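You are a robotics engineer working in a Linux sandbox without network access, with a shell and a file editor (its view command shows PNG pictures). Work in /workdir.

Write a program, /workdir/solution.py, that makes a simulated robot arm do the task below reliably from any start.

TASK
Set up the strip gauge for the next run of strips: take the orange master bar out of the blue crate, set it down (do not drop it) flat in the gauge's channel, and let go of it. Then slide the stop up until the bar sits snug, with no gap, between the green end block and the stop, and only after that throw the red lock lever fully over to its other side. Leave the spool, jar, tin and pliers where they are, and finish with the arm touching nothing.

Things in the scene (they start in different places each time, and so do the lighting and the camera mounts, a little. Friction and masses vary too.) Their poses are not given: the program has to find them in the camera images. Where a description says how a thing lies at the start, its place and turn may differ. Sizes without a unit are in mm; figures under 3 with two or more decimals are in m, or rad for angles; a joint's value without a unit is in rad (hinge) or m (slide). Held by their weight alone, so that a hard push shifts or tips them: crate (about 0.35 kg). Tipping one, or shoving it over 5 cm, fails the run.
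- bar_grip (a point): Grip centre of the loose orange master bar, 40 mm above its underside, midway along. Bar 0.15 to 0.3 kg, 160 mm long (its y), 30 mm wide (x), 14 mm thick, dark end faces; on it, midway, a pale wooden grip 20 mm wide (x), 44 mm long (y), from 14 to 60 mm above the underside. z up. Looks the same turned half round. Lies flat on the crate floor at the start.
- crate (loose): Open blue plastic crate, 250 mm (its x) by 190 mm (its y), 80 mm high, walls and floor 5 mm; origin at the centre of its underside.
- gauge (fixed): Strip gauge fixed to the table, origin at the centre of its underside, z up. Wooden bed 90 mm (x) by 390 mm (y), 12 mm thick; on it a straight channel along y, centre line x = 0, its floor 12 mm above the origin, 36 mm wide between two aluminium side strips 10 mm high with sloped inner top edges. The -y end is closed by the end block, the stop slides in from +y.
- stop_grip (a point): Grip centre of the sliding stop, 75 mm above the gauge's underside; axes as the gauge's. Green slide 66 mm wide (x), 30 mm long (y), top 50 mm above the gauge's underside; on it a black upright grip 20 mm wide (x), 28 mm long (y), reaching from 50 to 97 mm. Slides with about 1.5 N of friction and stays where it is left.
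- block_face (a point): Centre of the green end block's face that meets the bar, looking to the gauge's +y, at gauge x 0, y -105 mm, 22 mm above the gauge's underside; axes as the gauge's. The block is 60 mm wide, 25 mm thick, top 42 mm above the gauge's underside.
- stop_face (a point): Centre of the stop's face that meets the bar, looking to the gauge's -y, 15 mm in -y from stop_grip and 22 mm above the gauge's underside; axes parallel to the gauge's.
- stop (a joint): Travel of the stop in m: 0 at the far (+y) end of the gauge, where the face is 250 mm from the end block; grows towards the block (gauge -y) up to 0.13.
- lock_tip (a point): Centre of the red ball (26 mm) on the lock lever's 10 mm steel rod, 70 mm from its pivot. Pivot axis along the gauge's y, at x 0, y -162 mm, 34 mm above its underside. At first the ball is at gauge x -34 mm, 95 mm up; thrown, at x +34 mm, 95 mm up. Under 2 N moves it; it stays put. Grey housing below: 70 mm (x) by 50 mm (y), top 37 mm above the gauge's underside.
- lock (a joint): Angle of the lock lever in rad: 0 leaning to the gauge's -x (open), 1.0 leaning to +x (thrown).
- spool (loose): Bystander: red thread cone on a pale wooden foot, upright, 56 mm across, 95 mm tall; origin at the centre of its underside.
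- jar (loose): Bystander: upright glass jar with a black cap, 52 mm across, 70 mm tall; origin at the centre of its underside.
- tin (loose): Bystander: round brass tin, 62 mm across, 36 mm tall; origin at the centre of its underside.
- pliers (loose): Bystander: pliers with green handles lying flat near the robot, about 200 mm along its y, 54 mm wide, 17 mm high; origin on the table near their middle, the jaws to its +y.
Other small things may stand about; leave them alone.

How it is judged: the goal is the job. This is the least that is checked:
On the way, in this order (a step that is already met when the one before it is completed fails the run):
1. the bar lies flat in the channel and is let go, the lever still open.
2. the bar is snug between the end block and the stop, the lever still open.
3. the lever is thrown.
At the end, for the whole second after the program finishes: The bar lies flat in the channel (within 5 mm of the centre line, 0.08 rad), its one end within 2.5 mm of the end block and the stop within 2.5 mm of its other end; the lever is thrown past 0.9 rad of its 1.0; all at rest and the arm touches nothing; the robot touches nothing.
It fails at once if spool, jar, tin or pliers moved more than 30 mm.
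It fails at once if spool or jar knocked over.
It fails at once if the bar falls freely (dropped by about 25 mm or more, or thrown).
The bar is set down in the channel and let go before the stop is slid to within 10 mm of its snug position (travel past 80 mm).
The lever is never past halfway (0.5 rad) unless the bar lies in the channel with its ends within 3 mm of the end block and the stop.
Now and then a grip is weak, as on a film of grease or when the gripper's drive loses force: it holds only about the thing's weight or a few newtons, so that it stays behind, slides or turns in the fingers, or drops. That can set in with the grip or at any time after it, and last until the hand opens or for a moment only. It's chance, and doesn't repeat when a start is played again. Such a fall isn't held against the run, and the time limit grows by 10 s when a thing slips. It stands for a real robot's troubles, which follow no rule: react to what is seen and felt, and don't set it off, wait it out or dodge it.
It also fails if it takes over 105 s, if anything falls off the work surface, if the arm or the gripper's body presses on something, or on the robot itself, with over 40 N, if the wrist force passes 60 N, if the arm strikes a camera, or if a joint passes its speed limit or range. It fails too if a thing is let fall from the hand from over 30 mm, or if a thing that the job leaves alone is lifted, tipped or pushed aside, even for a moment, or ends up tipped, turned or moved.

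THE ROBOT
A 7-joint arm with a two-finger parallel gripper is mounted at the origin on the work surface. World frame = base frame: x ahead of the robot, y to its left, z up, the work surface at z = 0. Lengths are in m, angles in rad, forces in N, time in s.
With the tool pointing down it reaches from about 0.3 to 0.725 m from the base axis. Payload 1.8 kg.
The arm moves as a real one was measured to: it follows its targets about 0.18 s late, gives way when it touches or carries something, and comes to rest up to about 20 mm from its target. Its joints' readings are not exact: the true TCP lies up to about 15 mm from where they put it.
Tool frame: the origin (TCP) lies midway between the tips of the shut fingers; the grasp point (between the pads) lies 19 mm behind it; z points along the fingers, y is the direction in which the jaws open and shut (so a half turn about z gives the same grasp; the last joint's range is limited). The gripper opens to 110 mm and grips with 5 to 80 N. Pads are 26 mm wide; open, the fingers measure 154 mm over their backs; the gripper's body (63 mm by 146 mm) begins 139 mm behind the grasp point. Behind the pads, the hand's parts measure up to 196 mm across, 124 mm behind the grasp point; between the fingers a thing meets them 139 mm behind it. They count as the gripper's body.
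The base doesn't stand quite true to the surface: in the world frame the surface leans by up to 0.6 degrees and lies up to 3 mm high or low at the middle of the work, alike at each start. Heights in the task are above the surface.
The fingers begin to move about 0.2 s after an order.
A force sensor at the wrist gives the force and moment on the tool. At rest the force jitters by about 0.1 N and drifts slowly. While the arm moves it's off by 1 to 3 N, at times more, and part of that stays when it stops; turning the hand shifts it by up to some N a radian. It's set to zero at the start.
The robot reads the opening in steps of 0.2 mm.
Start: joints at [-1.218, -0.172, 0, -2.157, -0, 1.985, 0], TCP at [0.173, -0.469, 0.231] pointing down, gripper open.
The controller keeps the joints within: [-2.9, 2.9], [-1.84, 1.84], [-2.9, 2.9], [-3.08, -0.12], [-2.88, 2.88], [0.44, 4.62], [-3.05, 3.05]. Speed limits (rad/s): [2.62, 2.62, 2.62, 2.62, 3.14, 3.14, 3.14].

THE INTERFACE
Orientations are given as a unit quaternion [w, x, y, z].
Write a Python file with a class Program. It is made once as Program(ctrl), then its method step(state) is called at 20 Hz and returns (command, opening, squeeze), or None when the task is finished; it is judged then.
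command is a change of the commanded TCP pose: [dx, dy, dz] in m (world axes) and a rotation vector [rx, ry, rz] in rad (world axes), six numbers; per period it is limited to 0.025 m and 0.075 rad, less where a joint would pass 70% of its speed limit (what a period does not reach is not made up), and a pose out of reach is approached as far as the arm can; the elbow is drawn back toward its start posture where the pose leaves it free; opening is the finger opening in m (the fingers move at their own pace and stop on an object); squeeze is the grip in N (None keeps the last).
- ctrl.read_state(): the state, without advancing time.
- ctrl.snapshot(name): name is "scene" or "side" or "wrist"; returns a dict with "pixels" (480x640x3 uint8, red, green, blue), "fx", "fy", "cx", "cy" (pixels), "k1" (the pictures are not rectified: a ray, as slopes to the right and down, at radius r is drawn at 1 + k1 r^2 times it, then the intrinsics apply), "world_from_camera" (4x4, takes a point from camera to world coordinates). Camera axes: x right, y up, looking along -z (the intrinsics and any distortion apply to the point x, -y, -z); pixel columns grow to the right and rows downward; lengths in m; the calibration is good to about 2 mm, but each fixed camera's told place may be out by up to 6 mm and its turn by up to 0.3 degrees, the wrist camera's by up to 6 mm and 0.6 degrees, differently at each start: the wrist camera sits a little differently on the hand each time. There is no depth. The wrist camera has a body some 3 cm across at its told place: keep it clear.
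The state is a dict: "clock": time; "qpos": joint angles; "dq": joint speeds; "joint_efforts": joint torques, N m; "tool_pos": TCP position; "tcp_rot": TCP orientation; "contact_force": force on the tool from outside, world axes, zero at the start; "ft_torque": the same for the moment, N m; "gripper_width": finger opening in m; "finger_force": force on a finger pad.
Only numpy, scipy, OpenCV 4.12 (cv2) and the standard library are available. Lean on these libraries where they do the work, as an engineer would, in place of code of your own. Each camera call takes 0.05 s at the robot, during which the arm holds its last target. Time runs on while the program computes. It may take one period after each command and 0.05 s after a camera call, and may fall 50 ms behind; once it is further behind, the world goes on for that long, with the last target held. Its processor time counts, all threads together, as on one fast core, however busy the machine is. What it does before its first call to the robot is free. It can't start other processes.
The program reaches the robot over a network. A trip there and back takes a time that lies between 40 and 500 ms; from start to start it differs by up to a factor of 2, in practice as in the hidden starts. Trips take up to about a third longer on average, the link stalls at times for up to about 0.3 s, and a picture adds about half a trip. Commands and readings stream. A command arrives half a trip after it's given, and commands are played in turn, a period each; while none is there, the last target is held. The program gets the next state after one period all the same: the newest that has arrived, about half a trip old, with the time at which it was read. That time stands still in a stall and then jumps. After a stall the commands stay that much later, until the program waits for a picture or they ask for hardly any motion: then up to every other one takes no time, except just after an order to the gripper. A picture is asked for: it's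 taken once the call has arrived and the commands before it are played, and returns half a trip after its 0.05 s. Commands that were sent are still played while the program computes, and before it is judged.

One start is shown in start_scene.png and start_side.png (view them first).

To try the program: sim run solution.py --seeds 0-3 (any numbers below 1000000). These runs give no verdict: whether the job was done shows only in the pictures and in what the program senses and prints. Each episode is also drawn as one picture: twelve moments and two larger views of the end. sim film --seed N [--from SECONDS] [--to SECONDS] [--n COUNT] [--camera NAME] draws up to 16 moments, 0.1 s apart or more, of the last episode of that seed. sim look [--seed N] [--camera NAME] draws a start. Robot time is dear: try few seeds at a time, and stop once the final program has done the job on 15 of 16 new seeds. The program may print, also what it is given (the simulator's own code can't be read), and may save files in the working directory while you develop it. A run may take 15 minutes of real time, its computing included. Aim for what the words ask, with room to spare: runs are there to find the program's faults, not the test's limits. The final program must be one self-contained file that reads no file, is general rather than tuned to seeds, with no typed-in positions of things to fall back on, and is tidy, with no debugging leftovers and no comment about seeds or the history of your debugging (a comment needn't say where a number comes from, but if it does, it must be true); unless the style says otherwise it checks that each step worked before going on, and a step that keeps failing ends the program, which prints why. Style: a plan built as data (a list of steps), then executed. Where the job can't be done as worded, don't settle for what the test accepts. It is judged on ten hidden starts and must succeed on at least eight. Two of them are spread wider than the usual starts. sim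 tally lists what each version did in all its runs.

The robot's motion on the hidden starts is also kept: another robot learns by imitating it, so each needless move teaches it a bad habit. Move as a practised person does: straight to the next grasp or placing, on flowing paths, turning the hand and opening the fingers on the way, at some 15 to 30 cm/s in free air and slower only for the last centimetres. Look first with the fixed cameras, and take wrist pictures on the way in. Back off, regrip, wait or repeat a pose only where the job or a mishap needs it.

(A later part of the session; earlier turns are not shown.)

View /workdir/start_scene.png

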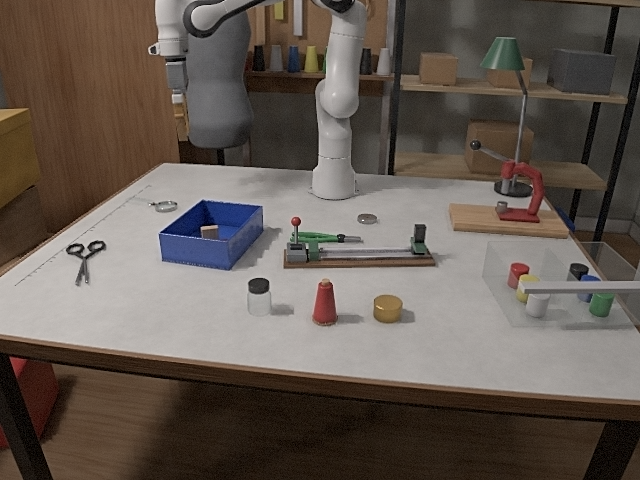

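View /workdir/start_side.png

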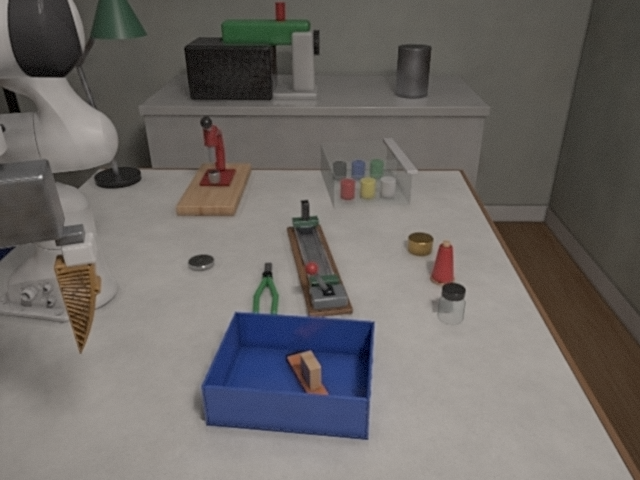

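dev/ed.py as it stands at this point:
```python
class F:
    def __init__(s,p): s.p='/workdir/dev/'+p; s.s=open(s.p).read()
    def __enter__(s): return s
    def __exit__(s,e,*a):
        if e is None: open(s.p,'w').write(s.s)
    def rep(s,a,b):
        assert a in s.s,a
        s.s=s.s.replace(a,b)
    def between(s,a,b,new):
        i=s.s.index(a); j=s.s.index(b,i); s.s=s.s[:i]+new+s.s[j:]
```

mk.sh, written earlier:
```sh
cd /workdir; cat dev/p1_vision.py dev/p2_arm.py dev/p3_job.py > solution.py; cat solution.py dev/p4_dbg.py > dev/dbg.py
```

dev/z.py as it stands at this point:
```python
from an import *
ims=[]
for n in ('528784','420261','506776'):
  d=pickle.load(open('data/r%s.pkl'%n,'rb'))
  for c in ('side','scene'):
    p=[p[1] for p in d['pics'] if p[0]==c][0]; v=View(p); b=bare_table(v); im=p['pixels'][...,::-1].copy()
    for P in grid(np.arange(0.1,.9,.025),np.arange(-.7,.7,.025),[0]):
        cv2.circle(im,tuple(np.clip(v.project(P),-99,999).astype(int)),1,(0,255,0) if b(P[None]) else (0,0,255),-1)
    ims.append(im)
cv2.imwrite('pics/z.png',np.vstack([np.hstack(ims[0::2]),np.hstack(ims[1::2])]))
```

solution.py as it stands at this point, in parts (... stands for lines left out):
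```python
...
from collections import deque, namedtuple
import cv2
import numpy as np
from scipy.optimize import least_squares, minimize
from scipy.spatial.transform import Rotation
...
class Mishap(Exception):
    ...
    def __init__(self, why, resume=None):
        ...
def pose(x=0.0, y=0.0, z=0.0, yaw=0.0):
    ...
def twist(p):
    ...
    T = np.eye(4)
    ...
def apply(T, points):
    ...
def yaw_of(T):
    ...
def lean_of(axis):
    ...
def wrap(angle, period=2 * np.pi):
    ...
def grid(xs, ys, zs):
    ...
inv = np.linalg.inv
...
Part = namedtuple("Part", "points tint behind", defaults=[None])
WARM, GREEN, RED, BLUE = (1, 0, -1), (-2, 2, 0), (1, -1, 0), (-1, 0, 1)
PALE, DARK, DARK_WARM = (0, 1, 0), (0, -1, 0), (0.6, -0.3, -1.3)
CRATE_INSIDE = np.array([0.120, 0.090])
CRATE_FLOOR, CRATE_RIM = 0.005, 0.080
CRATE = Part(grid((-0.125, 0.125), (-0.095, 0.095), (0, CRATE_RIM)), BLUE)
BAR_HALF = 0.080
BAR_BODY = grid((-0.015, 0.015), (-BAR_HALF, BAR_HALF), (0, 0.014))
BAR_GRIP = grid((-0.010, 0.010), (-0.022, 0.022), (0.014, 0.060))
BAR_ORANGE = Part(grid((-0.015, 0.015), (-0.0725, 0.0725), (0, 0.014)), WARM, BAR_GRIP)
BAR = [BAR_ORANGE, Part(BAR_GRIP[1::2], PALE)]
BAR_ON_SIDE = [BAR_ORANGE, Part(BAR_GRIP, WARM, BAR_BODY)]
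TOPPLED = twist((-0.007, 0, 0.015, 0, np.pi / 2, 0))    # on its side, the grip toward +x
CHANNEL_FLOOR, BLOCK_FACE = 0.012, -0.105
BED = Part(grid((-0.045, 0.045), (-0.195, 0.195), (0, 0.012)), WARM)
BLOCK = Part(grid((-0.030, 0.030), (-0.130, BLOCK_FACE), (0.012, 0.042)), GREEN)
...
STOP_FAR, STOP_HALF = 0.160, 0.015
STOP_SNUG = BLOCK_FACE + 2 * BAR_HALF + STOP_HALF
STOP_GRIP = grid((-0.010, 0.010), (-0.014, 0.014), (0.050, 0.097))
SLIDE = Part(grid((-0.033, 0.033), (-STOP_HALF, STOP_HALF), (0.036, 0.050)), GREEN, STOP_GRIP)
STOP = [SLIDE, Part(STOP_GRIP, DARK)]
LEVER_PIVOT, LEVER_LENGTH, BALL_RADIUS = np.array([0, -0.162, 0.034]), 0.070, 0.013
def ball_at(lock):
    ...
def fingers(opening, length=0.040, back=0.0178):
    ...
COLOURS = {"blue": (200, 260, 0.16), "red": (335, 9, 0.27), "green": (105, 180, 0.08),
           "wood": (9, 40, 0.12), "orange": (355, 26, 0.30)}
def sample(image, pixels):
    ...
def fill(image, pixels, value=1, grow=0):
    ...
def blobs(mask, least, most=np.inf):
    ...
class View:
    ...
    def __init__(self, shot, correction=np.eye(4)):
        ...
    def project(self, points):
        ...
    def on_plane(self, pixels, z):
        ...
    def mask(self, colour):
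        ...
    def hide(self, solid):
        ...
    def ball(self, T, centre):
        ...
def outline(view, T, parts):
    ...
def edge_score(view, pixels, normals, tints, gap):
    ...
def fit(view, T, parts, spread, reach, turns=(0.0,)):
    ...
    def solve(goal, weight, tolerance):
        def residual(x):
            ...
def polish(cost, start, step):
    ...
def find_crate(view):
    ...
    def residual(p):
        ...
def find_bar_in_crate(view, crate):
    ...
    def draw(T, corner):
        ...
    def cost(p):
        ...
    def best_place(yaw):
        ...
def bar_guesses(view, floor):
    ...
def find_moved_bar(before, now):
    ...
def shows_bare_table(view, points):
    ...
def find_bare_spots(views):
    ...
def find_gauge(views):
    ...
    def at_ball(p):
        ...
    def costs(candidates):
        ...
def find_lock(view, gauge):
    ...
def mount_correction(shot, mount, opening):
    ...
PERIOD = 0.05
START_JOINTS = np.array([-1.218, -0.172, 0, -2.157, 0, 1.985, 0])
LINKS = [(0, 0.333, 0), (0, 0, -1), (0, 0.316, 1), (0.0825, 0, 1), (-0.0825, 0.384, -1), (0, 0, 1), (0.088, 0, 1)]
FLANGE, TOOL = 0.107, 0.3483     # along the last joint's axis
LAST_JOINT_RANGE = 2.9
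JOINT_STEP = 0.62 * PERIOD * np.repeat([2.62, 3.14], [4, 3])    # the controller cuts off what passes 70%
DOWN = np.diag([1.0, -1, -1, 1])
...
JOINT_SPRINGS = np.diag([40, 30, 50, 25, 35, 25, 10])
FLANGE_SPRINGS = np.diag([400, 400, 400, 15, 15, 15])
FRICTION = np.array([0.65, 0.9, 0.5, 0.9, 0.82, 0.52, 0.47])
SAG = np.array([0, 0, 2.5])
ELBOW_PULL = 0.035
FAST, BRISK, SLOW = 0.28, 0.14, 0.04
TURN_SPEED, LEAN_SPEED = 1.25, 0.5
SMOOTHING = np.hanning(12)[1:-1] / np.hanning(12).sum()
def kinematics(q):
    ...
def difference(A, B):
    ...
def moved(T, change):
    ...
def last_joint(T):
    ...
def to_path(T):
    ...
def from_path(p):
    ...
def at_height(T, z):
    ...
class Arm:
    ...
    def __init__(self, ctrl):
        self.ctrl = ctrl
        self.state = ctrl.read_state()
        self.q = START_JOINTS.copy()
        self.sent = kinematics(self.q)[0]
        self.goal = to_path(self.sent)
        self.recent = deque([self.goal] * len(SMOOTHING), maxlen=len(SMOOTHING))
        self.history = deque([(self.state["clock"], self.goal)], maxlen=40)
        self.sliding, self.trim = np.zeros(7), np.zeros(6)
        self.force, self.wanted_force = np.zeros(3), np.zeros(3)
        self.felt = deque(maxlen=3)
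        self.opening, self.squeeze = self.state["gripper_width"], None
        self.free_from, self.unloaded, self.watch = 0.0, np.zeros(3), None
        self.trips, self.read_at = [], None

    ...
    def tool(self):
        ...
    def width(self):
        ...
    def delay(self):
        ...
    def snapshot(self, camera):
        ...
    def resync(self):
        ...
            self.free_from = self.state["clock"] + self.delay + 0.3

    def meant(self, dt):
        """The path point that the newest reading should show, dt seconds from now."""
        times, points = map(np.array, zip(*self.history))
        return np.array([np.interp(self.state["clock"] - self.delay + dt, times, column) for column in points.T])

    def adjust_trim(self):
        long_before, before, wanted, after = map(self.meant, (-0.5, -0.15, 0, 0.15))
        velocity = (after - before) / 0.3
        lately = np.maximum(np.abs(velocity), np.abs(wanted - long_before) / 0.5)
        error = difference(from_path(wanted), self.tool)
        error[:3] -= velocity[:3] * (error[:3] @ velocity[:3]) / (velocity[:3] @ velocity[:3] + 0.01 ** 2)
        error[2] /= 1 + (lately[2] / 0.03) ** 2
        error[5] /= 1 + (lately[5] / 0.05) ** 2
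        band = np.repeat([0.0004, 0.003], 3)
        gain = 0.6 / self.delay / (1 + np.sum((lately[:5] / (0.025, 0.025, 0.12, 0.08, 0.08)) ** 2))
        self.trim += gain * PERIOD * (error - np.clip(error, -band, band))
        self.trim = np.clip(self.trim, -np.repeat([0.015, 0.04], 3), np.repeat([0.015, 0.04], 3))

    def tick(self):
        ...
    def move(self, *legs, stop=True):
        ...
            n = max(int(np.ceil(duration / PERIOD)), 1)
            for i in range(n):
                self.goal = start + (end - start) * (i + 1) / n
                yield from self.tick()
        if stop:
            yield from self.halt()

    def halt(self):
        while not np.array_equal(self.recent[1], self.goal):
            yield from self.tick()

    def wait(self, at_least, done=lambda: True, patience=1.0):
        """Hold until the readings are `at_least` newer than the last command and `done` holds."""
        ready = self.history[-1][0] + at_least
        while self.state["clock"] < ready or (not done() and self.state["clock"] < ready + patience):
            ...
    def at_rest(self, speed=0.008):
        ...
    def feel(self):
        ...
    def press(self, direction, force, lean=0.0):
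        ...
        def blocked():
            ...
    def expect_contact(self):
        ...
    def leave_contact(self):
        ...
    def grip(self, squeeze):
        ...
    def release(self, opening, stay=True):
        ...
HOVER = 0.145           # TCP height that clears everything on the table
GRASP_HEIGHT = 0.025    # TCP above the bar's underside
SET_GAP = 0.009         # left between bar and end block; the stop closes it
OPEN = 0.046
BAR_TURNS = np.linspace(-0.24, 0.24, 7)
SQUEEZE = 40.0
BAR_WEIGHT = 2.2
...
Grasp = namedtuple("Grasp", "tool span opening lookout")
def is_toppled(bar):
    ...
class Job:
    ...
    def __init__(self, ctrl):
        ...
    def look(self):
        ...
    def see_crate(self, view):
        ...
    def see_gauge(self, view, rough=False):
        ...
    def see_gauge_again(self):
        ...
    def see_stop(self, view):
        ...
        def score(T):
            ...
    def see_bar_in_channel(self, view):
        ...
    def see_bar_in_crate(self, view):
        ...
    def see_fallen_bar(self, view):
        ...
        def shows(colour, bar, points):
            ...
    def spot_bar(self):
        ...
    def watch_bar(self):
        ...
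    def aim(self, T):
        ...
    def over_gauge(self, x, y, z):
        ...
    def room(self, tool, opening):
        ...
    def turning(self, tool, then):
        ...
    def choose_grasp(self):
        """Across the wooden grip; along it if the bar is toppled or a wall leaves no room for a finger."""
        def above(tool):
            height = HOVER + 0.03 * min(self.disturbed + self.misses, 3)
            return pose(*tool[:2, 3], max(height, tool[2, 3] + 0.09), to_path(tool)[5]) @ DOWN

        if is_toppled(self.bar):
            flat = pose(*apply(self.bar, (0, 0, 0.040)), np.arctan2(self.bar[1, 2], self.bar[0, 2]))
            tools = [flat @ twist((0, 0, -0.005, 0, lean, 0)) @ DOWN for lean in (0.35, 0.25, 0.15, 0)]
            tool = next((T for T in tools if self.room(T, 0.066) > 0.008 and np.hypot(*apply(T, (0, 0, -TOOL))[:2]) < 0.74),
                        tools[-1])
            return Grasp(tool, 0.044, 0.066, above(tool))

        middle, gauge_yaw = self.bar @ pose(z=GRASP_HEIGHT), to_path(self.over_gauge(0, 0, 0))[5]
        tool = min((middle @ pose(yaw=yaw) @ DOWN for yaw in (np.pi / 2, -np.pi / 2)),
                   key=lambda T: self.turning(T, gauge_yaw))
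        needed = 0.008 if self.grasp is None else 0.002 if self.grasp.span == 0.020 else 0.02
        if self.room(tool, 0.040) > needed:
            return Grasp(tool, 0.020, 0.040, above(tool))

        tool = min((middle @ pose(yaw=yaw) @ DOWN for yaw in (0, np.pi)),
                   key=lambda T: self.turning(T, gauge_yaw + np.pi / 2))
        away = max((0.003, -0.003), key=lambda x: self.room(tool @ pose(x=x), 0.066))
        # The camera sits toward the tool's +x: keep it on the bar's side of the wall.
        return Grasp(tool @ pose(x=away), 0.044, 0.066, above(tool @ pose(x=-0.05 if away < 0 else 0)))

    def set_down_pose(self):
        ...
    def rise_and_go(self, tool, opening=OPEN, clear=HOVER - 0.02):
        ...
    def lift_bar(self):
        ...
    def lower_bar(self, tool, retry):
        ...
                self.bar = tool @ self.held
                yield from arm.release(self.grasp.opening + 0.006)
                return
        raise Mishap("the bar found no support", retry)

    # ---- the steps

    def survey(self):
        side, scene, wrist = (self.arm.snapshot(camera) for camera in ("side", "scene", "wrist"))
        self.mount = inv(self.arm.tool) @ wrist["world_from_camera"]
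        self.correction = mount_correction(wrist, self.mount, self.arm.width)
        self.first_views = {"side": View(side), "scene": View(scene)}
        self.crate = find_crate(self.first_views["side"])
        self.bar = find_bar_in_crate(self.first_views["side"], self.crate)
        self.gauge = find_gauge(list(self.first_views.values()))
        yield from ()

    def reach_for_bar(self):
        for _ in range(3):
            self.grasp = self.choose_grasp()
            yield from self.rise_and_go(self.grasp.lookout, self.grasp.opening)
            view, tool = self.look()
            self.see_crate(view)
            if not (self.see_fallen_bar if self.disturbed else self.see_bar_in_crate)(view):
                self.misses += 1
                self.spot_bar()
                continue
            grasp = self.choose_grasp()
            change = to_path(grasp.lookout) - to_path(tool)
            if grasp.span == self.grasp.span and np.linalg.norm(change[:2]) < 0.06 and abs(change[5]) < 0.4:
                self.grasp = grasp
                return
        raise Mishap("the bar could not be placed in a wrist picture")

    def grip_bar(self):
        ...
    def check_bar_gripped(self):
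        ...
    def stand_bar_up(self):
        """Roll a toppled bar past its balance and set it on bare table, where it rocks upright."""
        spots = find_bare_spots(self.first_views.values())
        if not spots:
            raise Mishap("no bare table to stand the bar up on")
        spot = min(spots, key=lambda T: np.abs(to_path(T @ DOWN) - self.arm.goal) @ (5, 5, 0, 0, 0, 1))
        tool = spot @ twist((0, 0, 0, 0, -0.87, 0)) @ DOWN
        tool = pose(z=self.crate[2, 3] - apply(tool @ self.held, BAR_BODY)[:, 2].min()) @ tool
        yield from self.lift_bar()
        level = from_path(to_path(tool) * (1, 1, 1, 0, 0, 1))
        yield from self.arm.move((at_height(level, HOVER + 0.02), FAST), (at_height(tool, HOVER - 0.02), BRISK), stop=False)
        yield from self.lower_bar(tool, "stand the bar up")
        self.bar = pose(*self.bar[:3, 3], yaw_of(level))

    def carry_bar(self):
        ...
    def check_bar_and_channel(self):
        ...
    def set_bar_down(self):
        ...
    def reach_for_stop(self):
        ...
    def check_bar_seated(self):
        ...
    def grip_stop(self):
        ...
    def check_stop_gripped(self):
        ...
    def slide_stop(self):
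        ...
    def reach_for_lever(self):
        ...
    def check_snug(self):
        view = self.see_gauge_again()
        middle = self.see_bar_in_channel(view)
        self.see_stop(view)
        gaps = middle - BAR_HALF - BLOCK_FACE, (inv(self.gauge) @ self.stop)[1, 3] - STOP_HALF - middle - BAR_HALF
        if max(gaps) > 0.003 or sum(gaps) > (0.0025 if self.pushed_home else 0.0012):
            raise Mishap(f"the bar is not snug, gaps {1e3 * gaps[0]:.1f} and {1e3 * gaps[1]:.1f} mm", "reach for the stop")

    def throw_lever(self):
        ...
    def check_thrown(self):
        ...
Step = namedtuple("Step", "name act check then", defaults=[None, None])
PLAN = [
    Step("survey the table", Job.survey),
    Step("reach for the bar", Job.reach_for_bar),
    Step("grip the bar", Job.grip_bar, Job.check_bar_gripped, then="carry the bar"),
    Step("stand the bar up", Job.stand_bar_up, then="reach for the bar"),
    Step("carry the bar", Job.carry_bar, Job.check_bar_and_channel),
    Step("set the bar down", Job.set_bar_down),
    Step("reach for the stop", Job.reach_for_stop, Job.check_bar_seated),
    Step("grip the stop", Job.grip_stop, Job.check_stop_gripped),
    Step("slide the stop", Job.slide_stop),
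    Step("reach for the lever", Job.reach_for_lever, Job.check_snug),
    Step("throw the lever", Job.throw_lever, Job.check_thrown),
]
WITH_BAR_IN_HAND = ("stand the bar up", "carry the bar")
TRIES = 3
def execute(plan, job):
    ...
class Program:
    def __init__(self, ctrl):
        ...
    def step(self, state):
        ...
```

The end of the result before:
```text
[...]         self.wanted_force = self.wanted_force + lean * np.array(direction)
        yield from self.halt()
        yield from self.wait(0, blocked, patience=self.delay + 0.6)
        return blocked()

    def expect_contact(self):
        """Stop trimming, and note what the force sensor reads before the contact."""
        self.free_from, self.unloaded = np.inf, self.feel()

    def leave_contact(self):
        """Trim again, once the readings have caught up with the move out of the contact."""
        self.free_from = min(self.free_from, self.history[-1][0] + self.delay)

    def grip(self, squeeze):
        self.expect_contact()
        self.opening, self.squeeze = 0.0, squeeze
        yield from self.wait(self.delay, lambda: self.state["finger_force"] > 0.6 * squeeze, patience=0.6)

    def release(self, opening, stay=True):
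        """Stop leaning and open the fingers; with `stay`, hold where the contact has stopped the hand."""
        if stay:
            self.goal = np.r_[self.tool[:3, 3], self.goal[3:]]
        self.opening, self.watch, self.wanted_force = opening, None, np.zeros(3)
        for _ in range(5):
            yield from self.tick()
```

```bash
cd /workdir/dev; python3 - <<'E'
from ed import F
with F('p2_arm.py') as f:
    f.rep("LINKS = [","# For each link: offset across, offset along the joint's axis, quarter turns about x.\nLINKS = [")
    f.between("        self.q = START_JOINTS.copy()","    @property\n    def tool",'''        self.read_at = None
        self.trips = []
        self.q = START_JOINTS.copy()            # the joints that go with the path
        self.sent = kinematics(self.q)[0]       # the pose the controller has been told
        self.goal = to_path(self.sent)          # the newest path point, before smoothing
        self.recent = deque([self.goal] * len(SMOOTHING), maxlen=len(SMOOTHING))
        self.history = deque([(self.state["clock"], self.goal)], maxlen=40)
        self.sliding = np.zeros(7)              # which way each joint last moved, from -1 to 1
        self.trim, self.free_from = np.zeros(6), 0.0
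        self.force, self.wanted_force = np.zeros(3), np.zeros(3)
        self.felt, self.unloaded = deque(maxlen=3), np.zeros(3)
        self.opening, self.squeeze = self.state["gripper_width"], None
        self.watch = None                       # called each period; may raise a Mishap

''')
    f.rep("    def adjust_trim(self):\n",'    def adjust_trim(self):\n        """Take up the path error, but only where the lag of a move cannot explain it."""\n')
    f.rep("    def halt(self):\n",'    def halt(self):\n        """Let the smoothed path run out at the goal."""\n')
with F('p3_job.py') as f:
    f.between("            tool = next((T for T in tools","            return Grasp(tool, 0.044",'''            in_reach = [T for T in tools if np.hypot(*apply(T, (0, 0, -TOOL))[:2]) < 0.74]
            tool = next((T for T in in_reach if self.room(T, 0.066) > 0.008), tools[-1])
''')
    f.rep("        needed = 0.008 if","        # Once the hand is on its way to one kind of grasp, it takes more to change to the other.\n        needed = 0.008 if")
    f.rep('''            raise Mishap(f"the bar is not snug, gaps {1e3 * gaps[0]:.1f} and {1e3 * gaps[1]:.1f} mm", "reach for the stop")''','''            raise Mishap(f"the bar is not snug, gaps {1e3 * gaps[0]:.1f} and {1e3 * gaps[1]:.1f} mm",
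                         "reach for the stop")''')
    f.rep('''        yield from self.arm.move((at_height(level, HOVER + 0.02), FAST), (at_height(tool, HOVER - 0.02), BRISK), stop=False)''','''        yield from self.arm.move((at_height(level, HOVER + 0.02), FAST), (at_height(tool, HOVER - 0.02), BRISK),
                                 stop=False)''')
    f.rep("    def survey(self):\n",'    def survey(self):\n        """Look with all three cameras, without moving."""\n')
    f.rep("    def reach_for_bar(self):\n",'    def reach_for_bar(self):\n        """Come above the bar and settle on a grasp; go on only once the wrist camera agrees."""\n')
E
cd ..; sh dev/mk.sh; awk 'length>120{print FNR": "length}' solution.py; python3 -m py_compile solution.py; wc -l solution.py; md5sum solution.py; sim run solution.py --seeds 200-207
```

```text
1085 solution.py
514c7d42e296b80684f38e384b797d97  solution.py
seed 200: ran (26.38 s, 0.44 s of it while the program computed)
  peaks (forces smoothed over 0.04 s; joint_speed as a share of its limit): {'wrist_N': 10.59, 'joint_speed': 0.45}
  printed:
    Done: the bar lies snug in the channel and the lever is thrown.
seed 201: ran (23.89 s, 0.44 s of it while the program computed)
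  peaks (forces smoothed over 0.04 s; joint_speed as a share of its limit): {'wrist_N': 8.3, 'joint_speed': 0.25}
  printed:
    Done: the bar lies snug in the channel and the lever is thrown.
seed 202: ran (25.99 s, 0.43 s of it while the program computed)
  peaks (forces smoothed over 0.04 s; joint_speed as a share of its limit): {'wrist_N': 10.75, 'joint_speed': 0.31}
  printed:
    Done: the bar lies snug in the channel and the lever is thrown.
seed 203: ran (25.63 s, 0.47 s of it while the program computed)
  peaks (forces smoothed over 0.04 s; joint_speed as a share of its limit): {'wrist_N': 8.57, 'joint_speed': 0.36}
  printed:
    Done: the bar lies snug in the channel and the lever is thrown.
seed 204: ran (24.4 s, 0.43 s of it while the program computed)
  peaks (forces smoothed over 0.04 s; joint_speed as a share of its limit): {'wrist_N': 8.09, 'joint_speed': 0.28}
  printed:
    Done: the bar lies snug in the channel and the lever is thrown.
seed 205: ran (24.38 s, 0.38 s of it while the program computed)
  peaks (forces smoothed over 0.04 s; joint_speed as a share of its limit): {'wrist_N': 9.68, 'joint_speed': 0.42}
  printed:
    Done: the bar lies snug in the channel and the lever is thrown.
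seed 206: ran (23.59 s, 0.47 s of it while the program computed)
  peaks (forces smoothed over 0.04 s; joint_speed as a share of its limit): {'wrist_N': 8.9, 'joint_speed': 0.43}
  printed:
    Done: the bar lies snug in the channel and the lever is thrown.
seed 207: ran (26.41 s, 0.5 s of it while the program computed)
  peaks (forces smoothed over 0.04 s; joint_speed as a share of its limit): {'wrist_N': 8.07, 'joint_speed': 0.23}
  printed:
    Done: the bar lies snug in the channel and the lever is thrown.
seed 200 drawn, picture: /workdir/pics/film_46_200.png
seed 201 drawn, picture: /workdir/pics/film_46_201.png
seed 202 drawn, picture: /workdir/pics/film_46_202.png
seed 203 drawn, picture: /workdir/pics/film_46_203.png
seed 204 drawn, picture: /workdir/pics/film_46_204.png
seed 205 drawn, picture: /workdir/pics/film_46_205.png
seed 206 drawn, picture: /workdir/pics/film_46_206.png
seed 207 drawn, picture: /workdir/pics/film_46_207.png
8 run
```

```bash
cd /workdir; sim run solution.py --seeds 208-215 | grep -v drawn; grep -n "^def \|^class \|    def " solution.py | awk '{print $3,$2}' | cut -d'(' -f1 | sort | uniq -d; python3 - <<'E'
import cv2,glob,numpy as np
ims=[]
for s in range(200,216):
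    im=cv2.imread(sorted(glob.glob('pics/film_*_%d.png'%s))[-1]); a=np.hstack([im[775:1125,170:430],im[775:1125,760:1100]]); cv2.putText(a,str(s),(5,22),0,.8,(0,0,255),2); ims.append(cv2.resize(a,(500,292)))
cv2.imwrite('pics/z.png',np.vstack([np.hstack(ims[i:i+4]) for i in range(0,16,4)]))
E
```

View /workdir/pics/z.png

```text
seed 208: ran (24.45 s, 0.49 s of it while the program computed)
  peaks (forces smoothed over 0.04 s; joint_speed as a share of its limit): {'wrist_N': 7.83, 'joint_speed': 0.32}
  printed:
    Done: the bar lies snug in the channel and the lever is thrown.
seed 209: ran (25.05 s, 0.47 s of it while the program computed)
  peaks (forces smoothed over 0.04 s; joint_speed as a share of its limit): {'wrist_N': 10.15, 'joint_speed': 0.44}
  printed:
    Done: the bar lies snug in the channel and the lever is thrown.
seed 210: ran (25.51 s, 0.48 s of it while the program computed)
  peaks (forces smoothed over 0.04 s; joint_speed as a share of its limit): {'wrist_N': 9.6, 'joint_speed': 0.32}
  printed:
    Done: the bar lies snug in the channel and the lever is thrown.
seed 211: ran (24.41 s, 0.44 s of it while the program computed)
  peaks (forces smoothed over 0.04 s; joint_speed as a share of its limit): {'wrist_N': 7.14, 'joint_speed': 0.54}
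  printed:
    Done: the bar lies snug in the channel and the lever is thrown.
seed 212: ran (35.56 s, 0.75 s of it while the program computed)
  peaks (forces smoothed over 0.04 s; joint_speed as a share of its limit): {'wrist_N': 8.39, 'joint_speed': 0.28}
  printed:
    'carry the bar': the bar slipped from the fingers; next: 'reach for the bar'.
    'reach for the lever': the bar is not snug, gaps 1.2 and 1.6 mm; next: 'reach for the stop'.
    Done: the bar lies snug in the channel and the lever is thrown.
seed 213: ran (23.89 s, 0.46 s of it while the program computed)
  peaks (forces smoothed over 0.04 s; joint_speed as a share of its limit): {'wrist_N': 7.31, 'joint_speed': 0.58}
  printed:
    Done: the bar lies snug in the channel and the lever is thrown.
seed 214: ran (25.65 s, 0.44 s of it while the program computed)
  peaks (forces smoothed over 0.04 s; joint_speed as a share of its limit): {'wrist_N': 7.25, 'joint_speed': 0.44}
  printed:
    Done: the bar lies snug in the channel and the lever is thrown.
seed 215: ran (25.85 s, 0.48 s of it while the program computed)
  peaks (forces smoothed over 0.04 s; joint_speed as a share of its limit): {'wrist_N': 7.45, 'joint_speed': 0.26}
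  printed:
    Done: the bar lies snug in the channel and the lever is thrown.
8 run
__init__
residual
```

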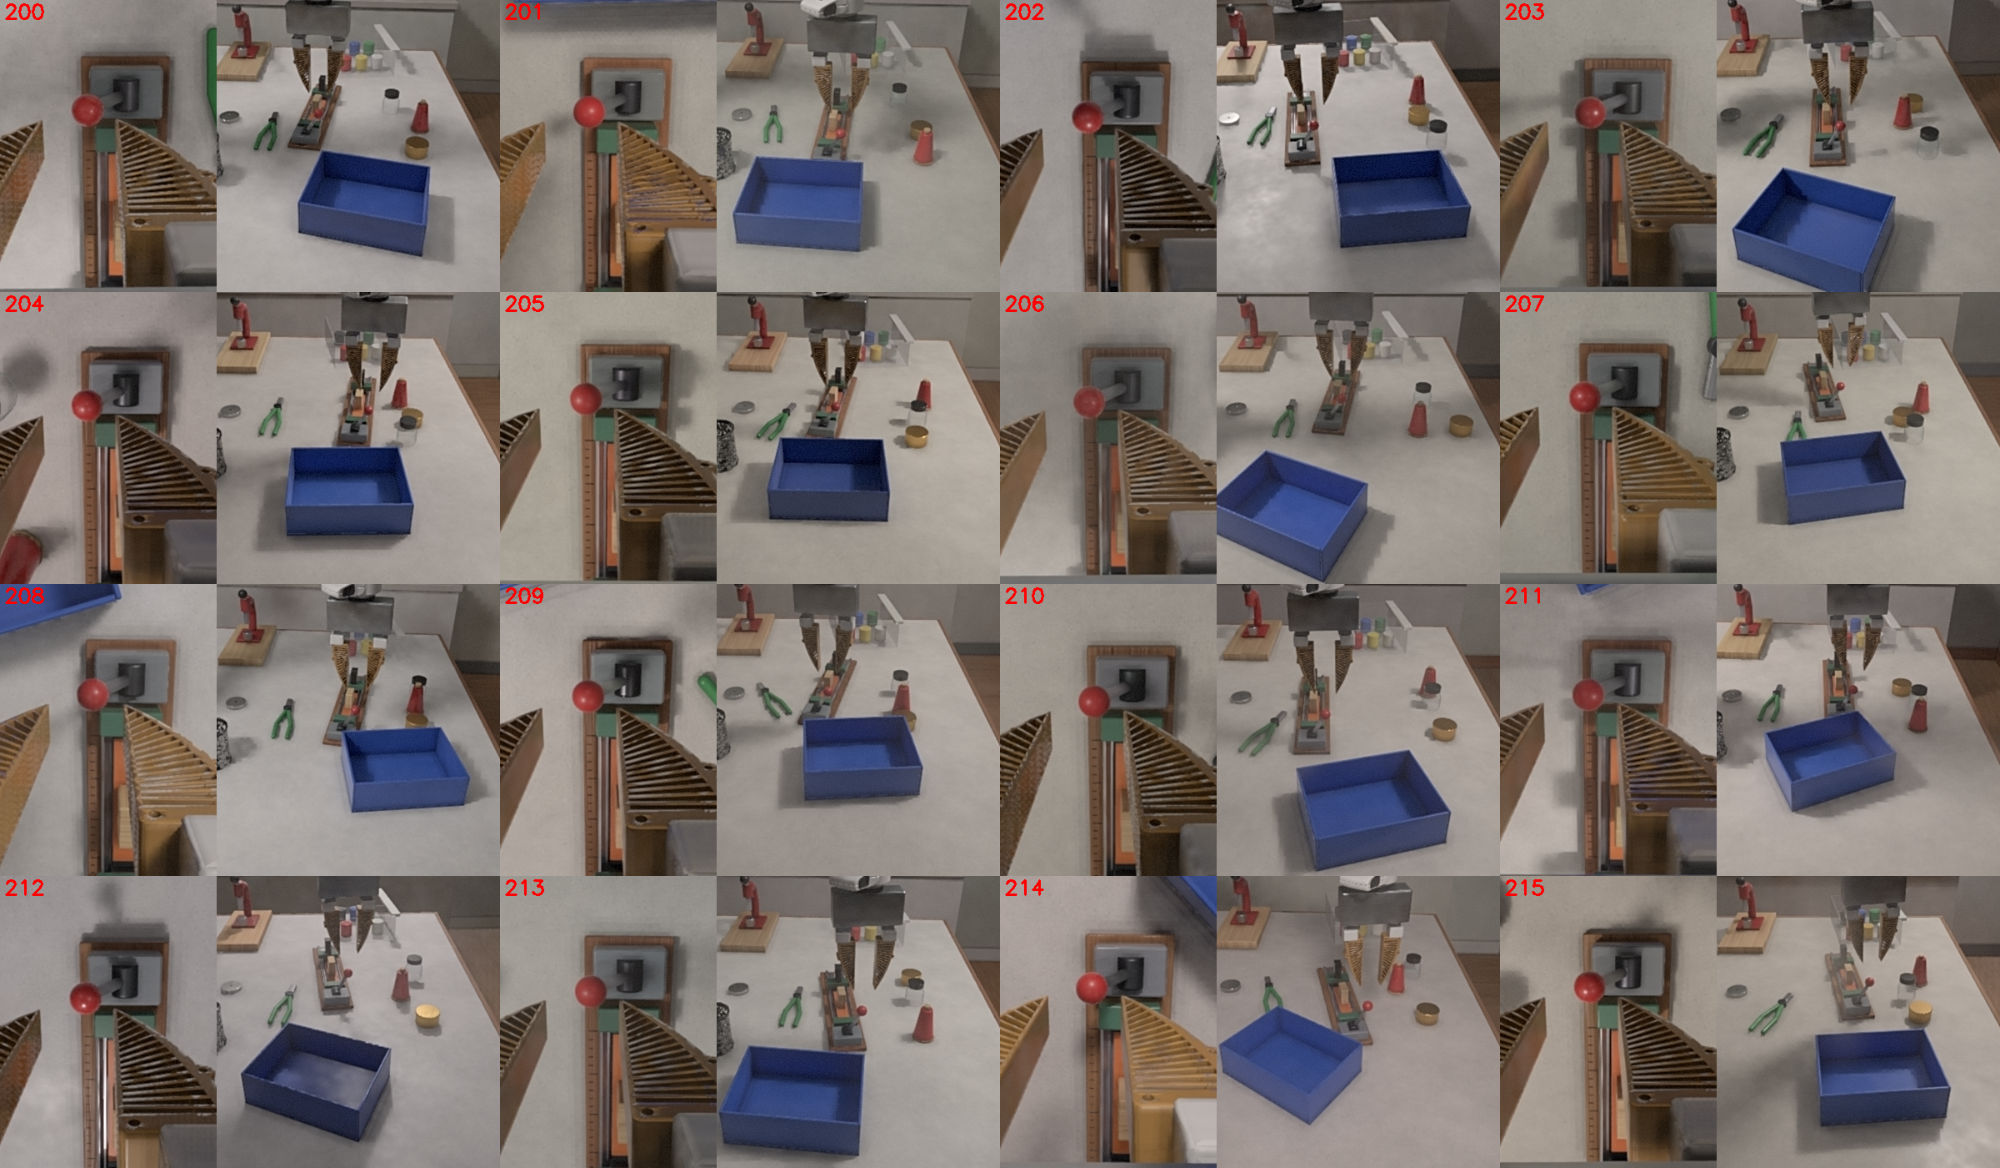

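```bash
cd /workdir; sim film --seed 212 --from 5 --to 12.5 --n 16 --camera side; sim film --seed 212 --from 21 --to 31.5 --n 16 --camera wrist; sim tally solution.py | tail -8; grep -n -i "seed\|debug\|open(\|pickle\|print(" solution.py; md5sum solution.py
```

```text
picture: /workdir/pics/part_2_212.png
picture: /workdir/pics/part_3_212.png
version 11, dev/inj_12.py: 1 runs, on seeds 12; peak wrist force 8 N, highest fall 26 mm, largest shift of a thing to be left alone 1 mm
version 12, dev/inj_15.py: 1 runs, on seeds 15; peak wrist force 4 N, highest fall 84 mm, largest shift of a thing to be left alone 11 mm
version 13, dev/inj_15.py: 1 runs, on seeds 15; peak wrist force 12 N, highest fall 107 mm, largest shift of a thing to be left alone 12 mm
version 14, dev/inj_21.py: 1 runs, on seeds 21; peak wrist force 3 N, highest fall 35 mm, largest shift of a thing to be left alone 1 mm
version 15, dev/inj_22.py: 1 runs, on seeds 22; peak wrist force 9 N, highest fall 96 mm, largest shift of a thing to be left alone 0 mm
version 16, dev/inj_15.py: 1 runs, on seeds 15; peak wrist force 8 N, highest fall 107 mm, largest shift of a thing to be left alone 12 mm
version 17, dev/inj_22.py: 1 runs, on seeds 22; peak wrist force 8 N, highest fall 50 mm, largest shift of a thing to be left alone 0 mm
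version 18, solution.py as it stands: 16 runs, on seeds 200-215; peak wrist force 11 N, highest fall 0 mm, largest shift of a thing to be left alone 0 mm
1074:                print(f"Giving up: '{step.name}' failed {TRIES} times: {mishap}.")
1076:            print(f"'{step.name}': {mishap}; next: '{names[index]}'.")
1077:    print("Done: the bar lies snug in the channel and the lever is thrown.")
514c7d42e296b80684f38e384b797d97  solution.py
```

View /workdir/pics/part_2_212.png

View /workdir/pics/part_3_212.png

```bash
cd /workdir; sim tally | cut -c1-200
```

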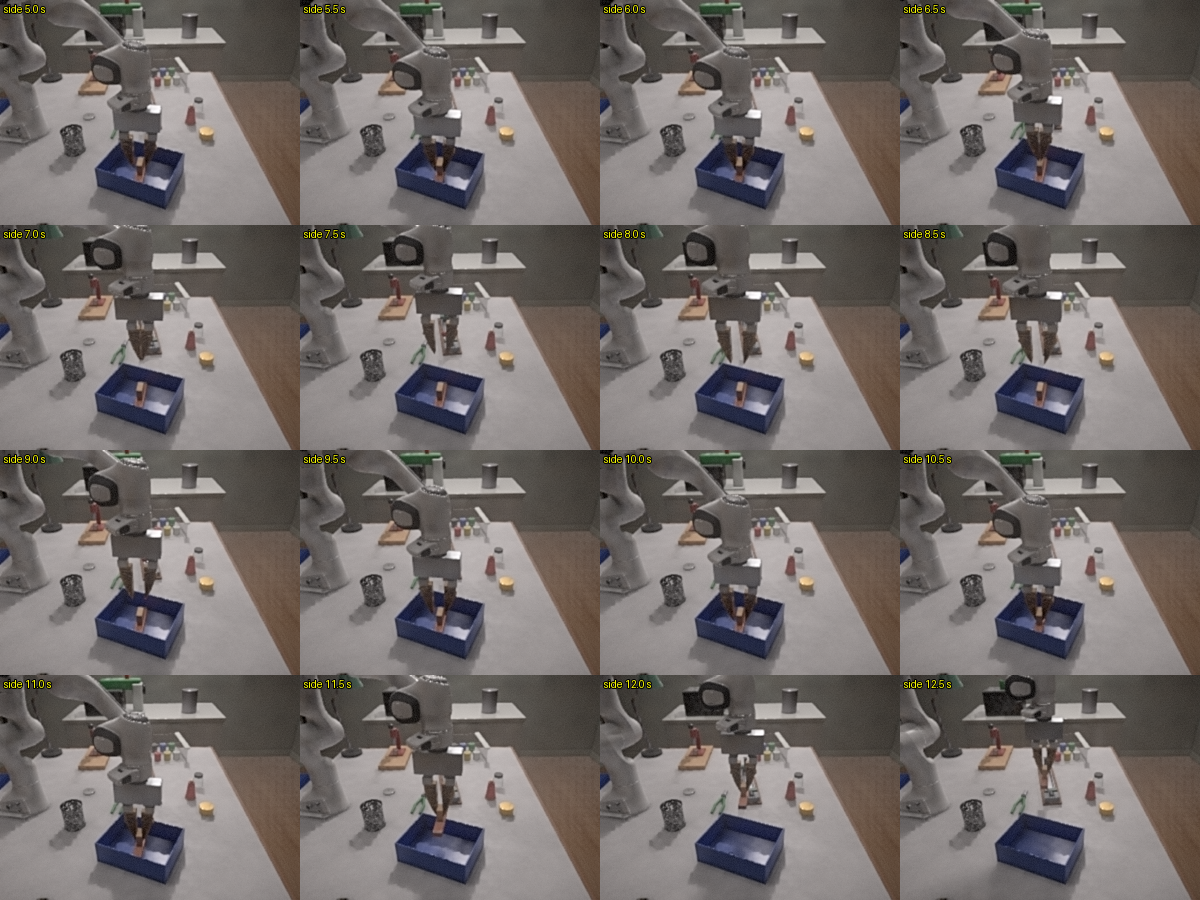

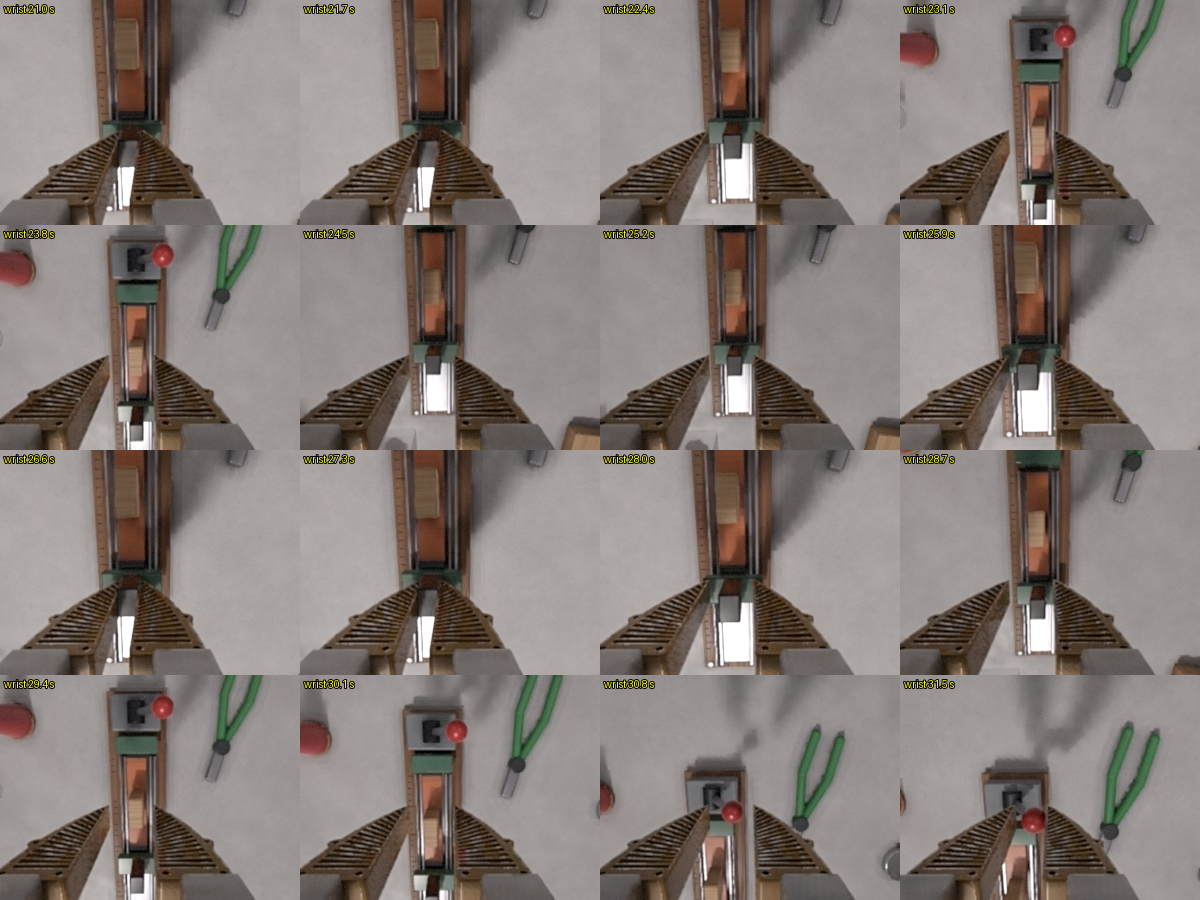

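```text
versions 1-6: 17 runs
version 7, dev/inj_15.py: 1 runs, on seeds 15; peak wrist force 4 N, highest fall 96 mm, largest shift of a thing to be left alone 6 mm
version 8, dev/inj_14.py: 1 runs, on seeds 14; peak wrist force 9 N, highest fall 0 mm, largest shift of a thing to be left alone 0 mm
version 9, dev/dbg.py: 8 runs, on seeds 100-107; peak wrist force 11 N, highest fall 0 mm, largest shift of a thing to be left alone 0 mm
version 10, dev/dbg.py: 4 runs, on seeds 100,103,107-108; peak wrist force 12 N, highest fall 0 mm, largest shift of a thing to be left alone 0 mm
version 11, dev/inj_12.py: 1 runs, on seeds 12; peak wrist force 8 N, highest fall 26 mm, largest shift of a thing to be left alone 1 mm
version 12, dev/inj_15.py: 1 runs, on seeds 15; peak wrist force 4 N, highest fall 84 mm, largest shift of a thing to be left alone 11 mm
version 13, dev/inj_15.py: 1 runs, on seeds 15; peak wrist force 12 N, highest fall 107 mm, largest shift of a thing to be left alone 12 mm
version 14, dev/inj_21.py: 1 runs, on seeds 21; peak wrist force 3 N, highest fall 35 mm, largest shift of a thing to be left alone 1 mm
version 15, dev/inj_22.py: 1 runs, on seeds 22; peak wrist force 9 N, highest fall 96 mm, largest shift of a thing to be left alone 0 mm
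version 16, dev/inj_15.py: 1 runs, on seeds 15; peak wrist force 8 N, highest fall 107 mm, largest shift of a thing to be left alone 12 mm
version 17, dev/inj_22.py: 1 runs, on seeds 22; peak wrist force 8 N, highest fall 50 mm, largest shift of a thing to be left alone 0 mm
version 18, solution.py as it stands: 16 runs, on seeds 200-215; peak wrist force 11 N, highest fall 0 mm, largest shift of a thing to be left alone 0 mm
```

```bash
cd /workdir; cp solution.py dev/v18.py; python3 - <<'E'
import sys; sys.path.insert(0,'dev')
from ed import F
with F('p3_job.py') as f:
    f.rep("        if max(gaps) > 0.003 or sum(gaps) > (0.0025 if","        # A hard stop that was felt outweighs the picture's own error of a millimetre or two.\n        if max(gaps) > 0.003 or sum(gaps) > (0.004 if")
E
sh dev/mk.sh; diff dev/v18.py solution.py; sim run solution.py --seeds 212,216-218 | grep -v drawn; sim tally solution.py | tail -1; python3 - <<'E'
import cv2,glob,numpy as np
ims=[]
for s in (212,216,217,218):
    im=cv2.imread(sorted(glob.glob('pics/film_*_%d.png'%s))[-1]); ims.append(np.hstack([im[775:1125,170:430],im[775:1125,760:1100]]))
cv2.imwrite('pics/z.png',np.vstack([np.hstack(ims[:2]),np.hstack(ims[2:])]))
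E
```

View /workdir/pics/z.png

```text
1006c1006,1007
<         if max(gaps) > 0.003 or sum(gaps) > (0.0025 if self.pushed_home else 0.0012):
---
>         # A hard stop that was felt outweighs the picture's own error of a millimetre or two.
>         if max(gaps) > 0.003 or sum(gaps) > (0.004 if self.pushed_home else 0.0012):
seed 212: ran (25.0 s, 0.51 s of it while the program computed)
  peaks (forces smoothed over 0.04 s; joint_speed as a share of its limit): {'wrist_N': 8.43, 'joint_speed': 0.28}
  printed:
    Done: the bar lies snug in the channel and the lever is thrown.
seed 216: ran (4.48 s, 0.12 s of it while the program computed)
  peaks (forces smoothed over 0.04 s; joint_speed as a share of its limit): {'wrist_N': 0.05, 'joint_speed': 0.0}
  printed:
    'survey the table': no bar to be seen in the crate; next: 'survey the table'.
    'survey the table': no bar to be seen in the crate; next: 'survey the table'.
    Giving up: 'survey the table' failed 3 times: no bar to be seen in the crate.
seed 217: ran (25.32 s, 0.47 s of it while the program computed)
  peaks (forces smoothed over 0.04 s; joint_speed as a share of its limit): {'wrist_N': 10.81, 'joint_speed': 0.52}
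  printed:
    Done: the bar lies snug in the channel and the lever is thrown.
seed 218: ran (24.82 s, 0.51 s of it while the program computed)
  peaks (forces smoothed over 0.04 s; joint_speed as a share of its limit): {'wrist_N': 7.26, 'joint_speed': 0.43}
  printed:
    Done: the bar lies snug in the channel and the lever is thrown.
4 run
version 19, solution.py as it stands: 4 runs, on seeds 212,216-218; peak wrist force 11 N, highest fall 0 mm, largest shift of a thing to be left alone 0 mm
Traceback (most recent call last):
  File "<stdin>", line 4, in <module>
IndexError: list index out of range
```

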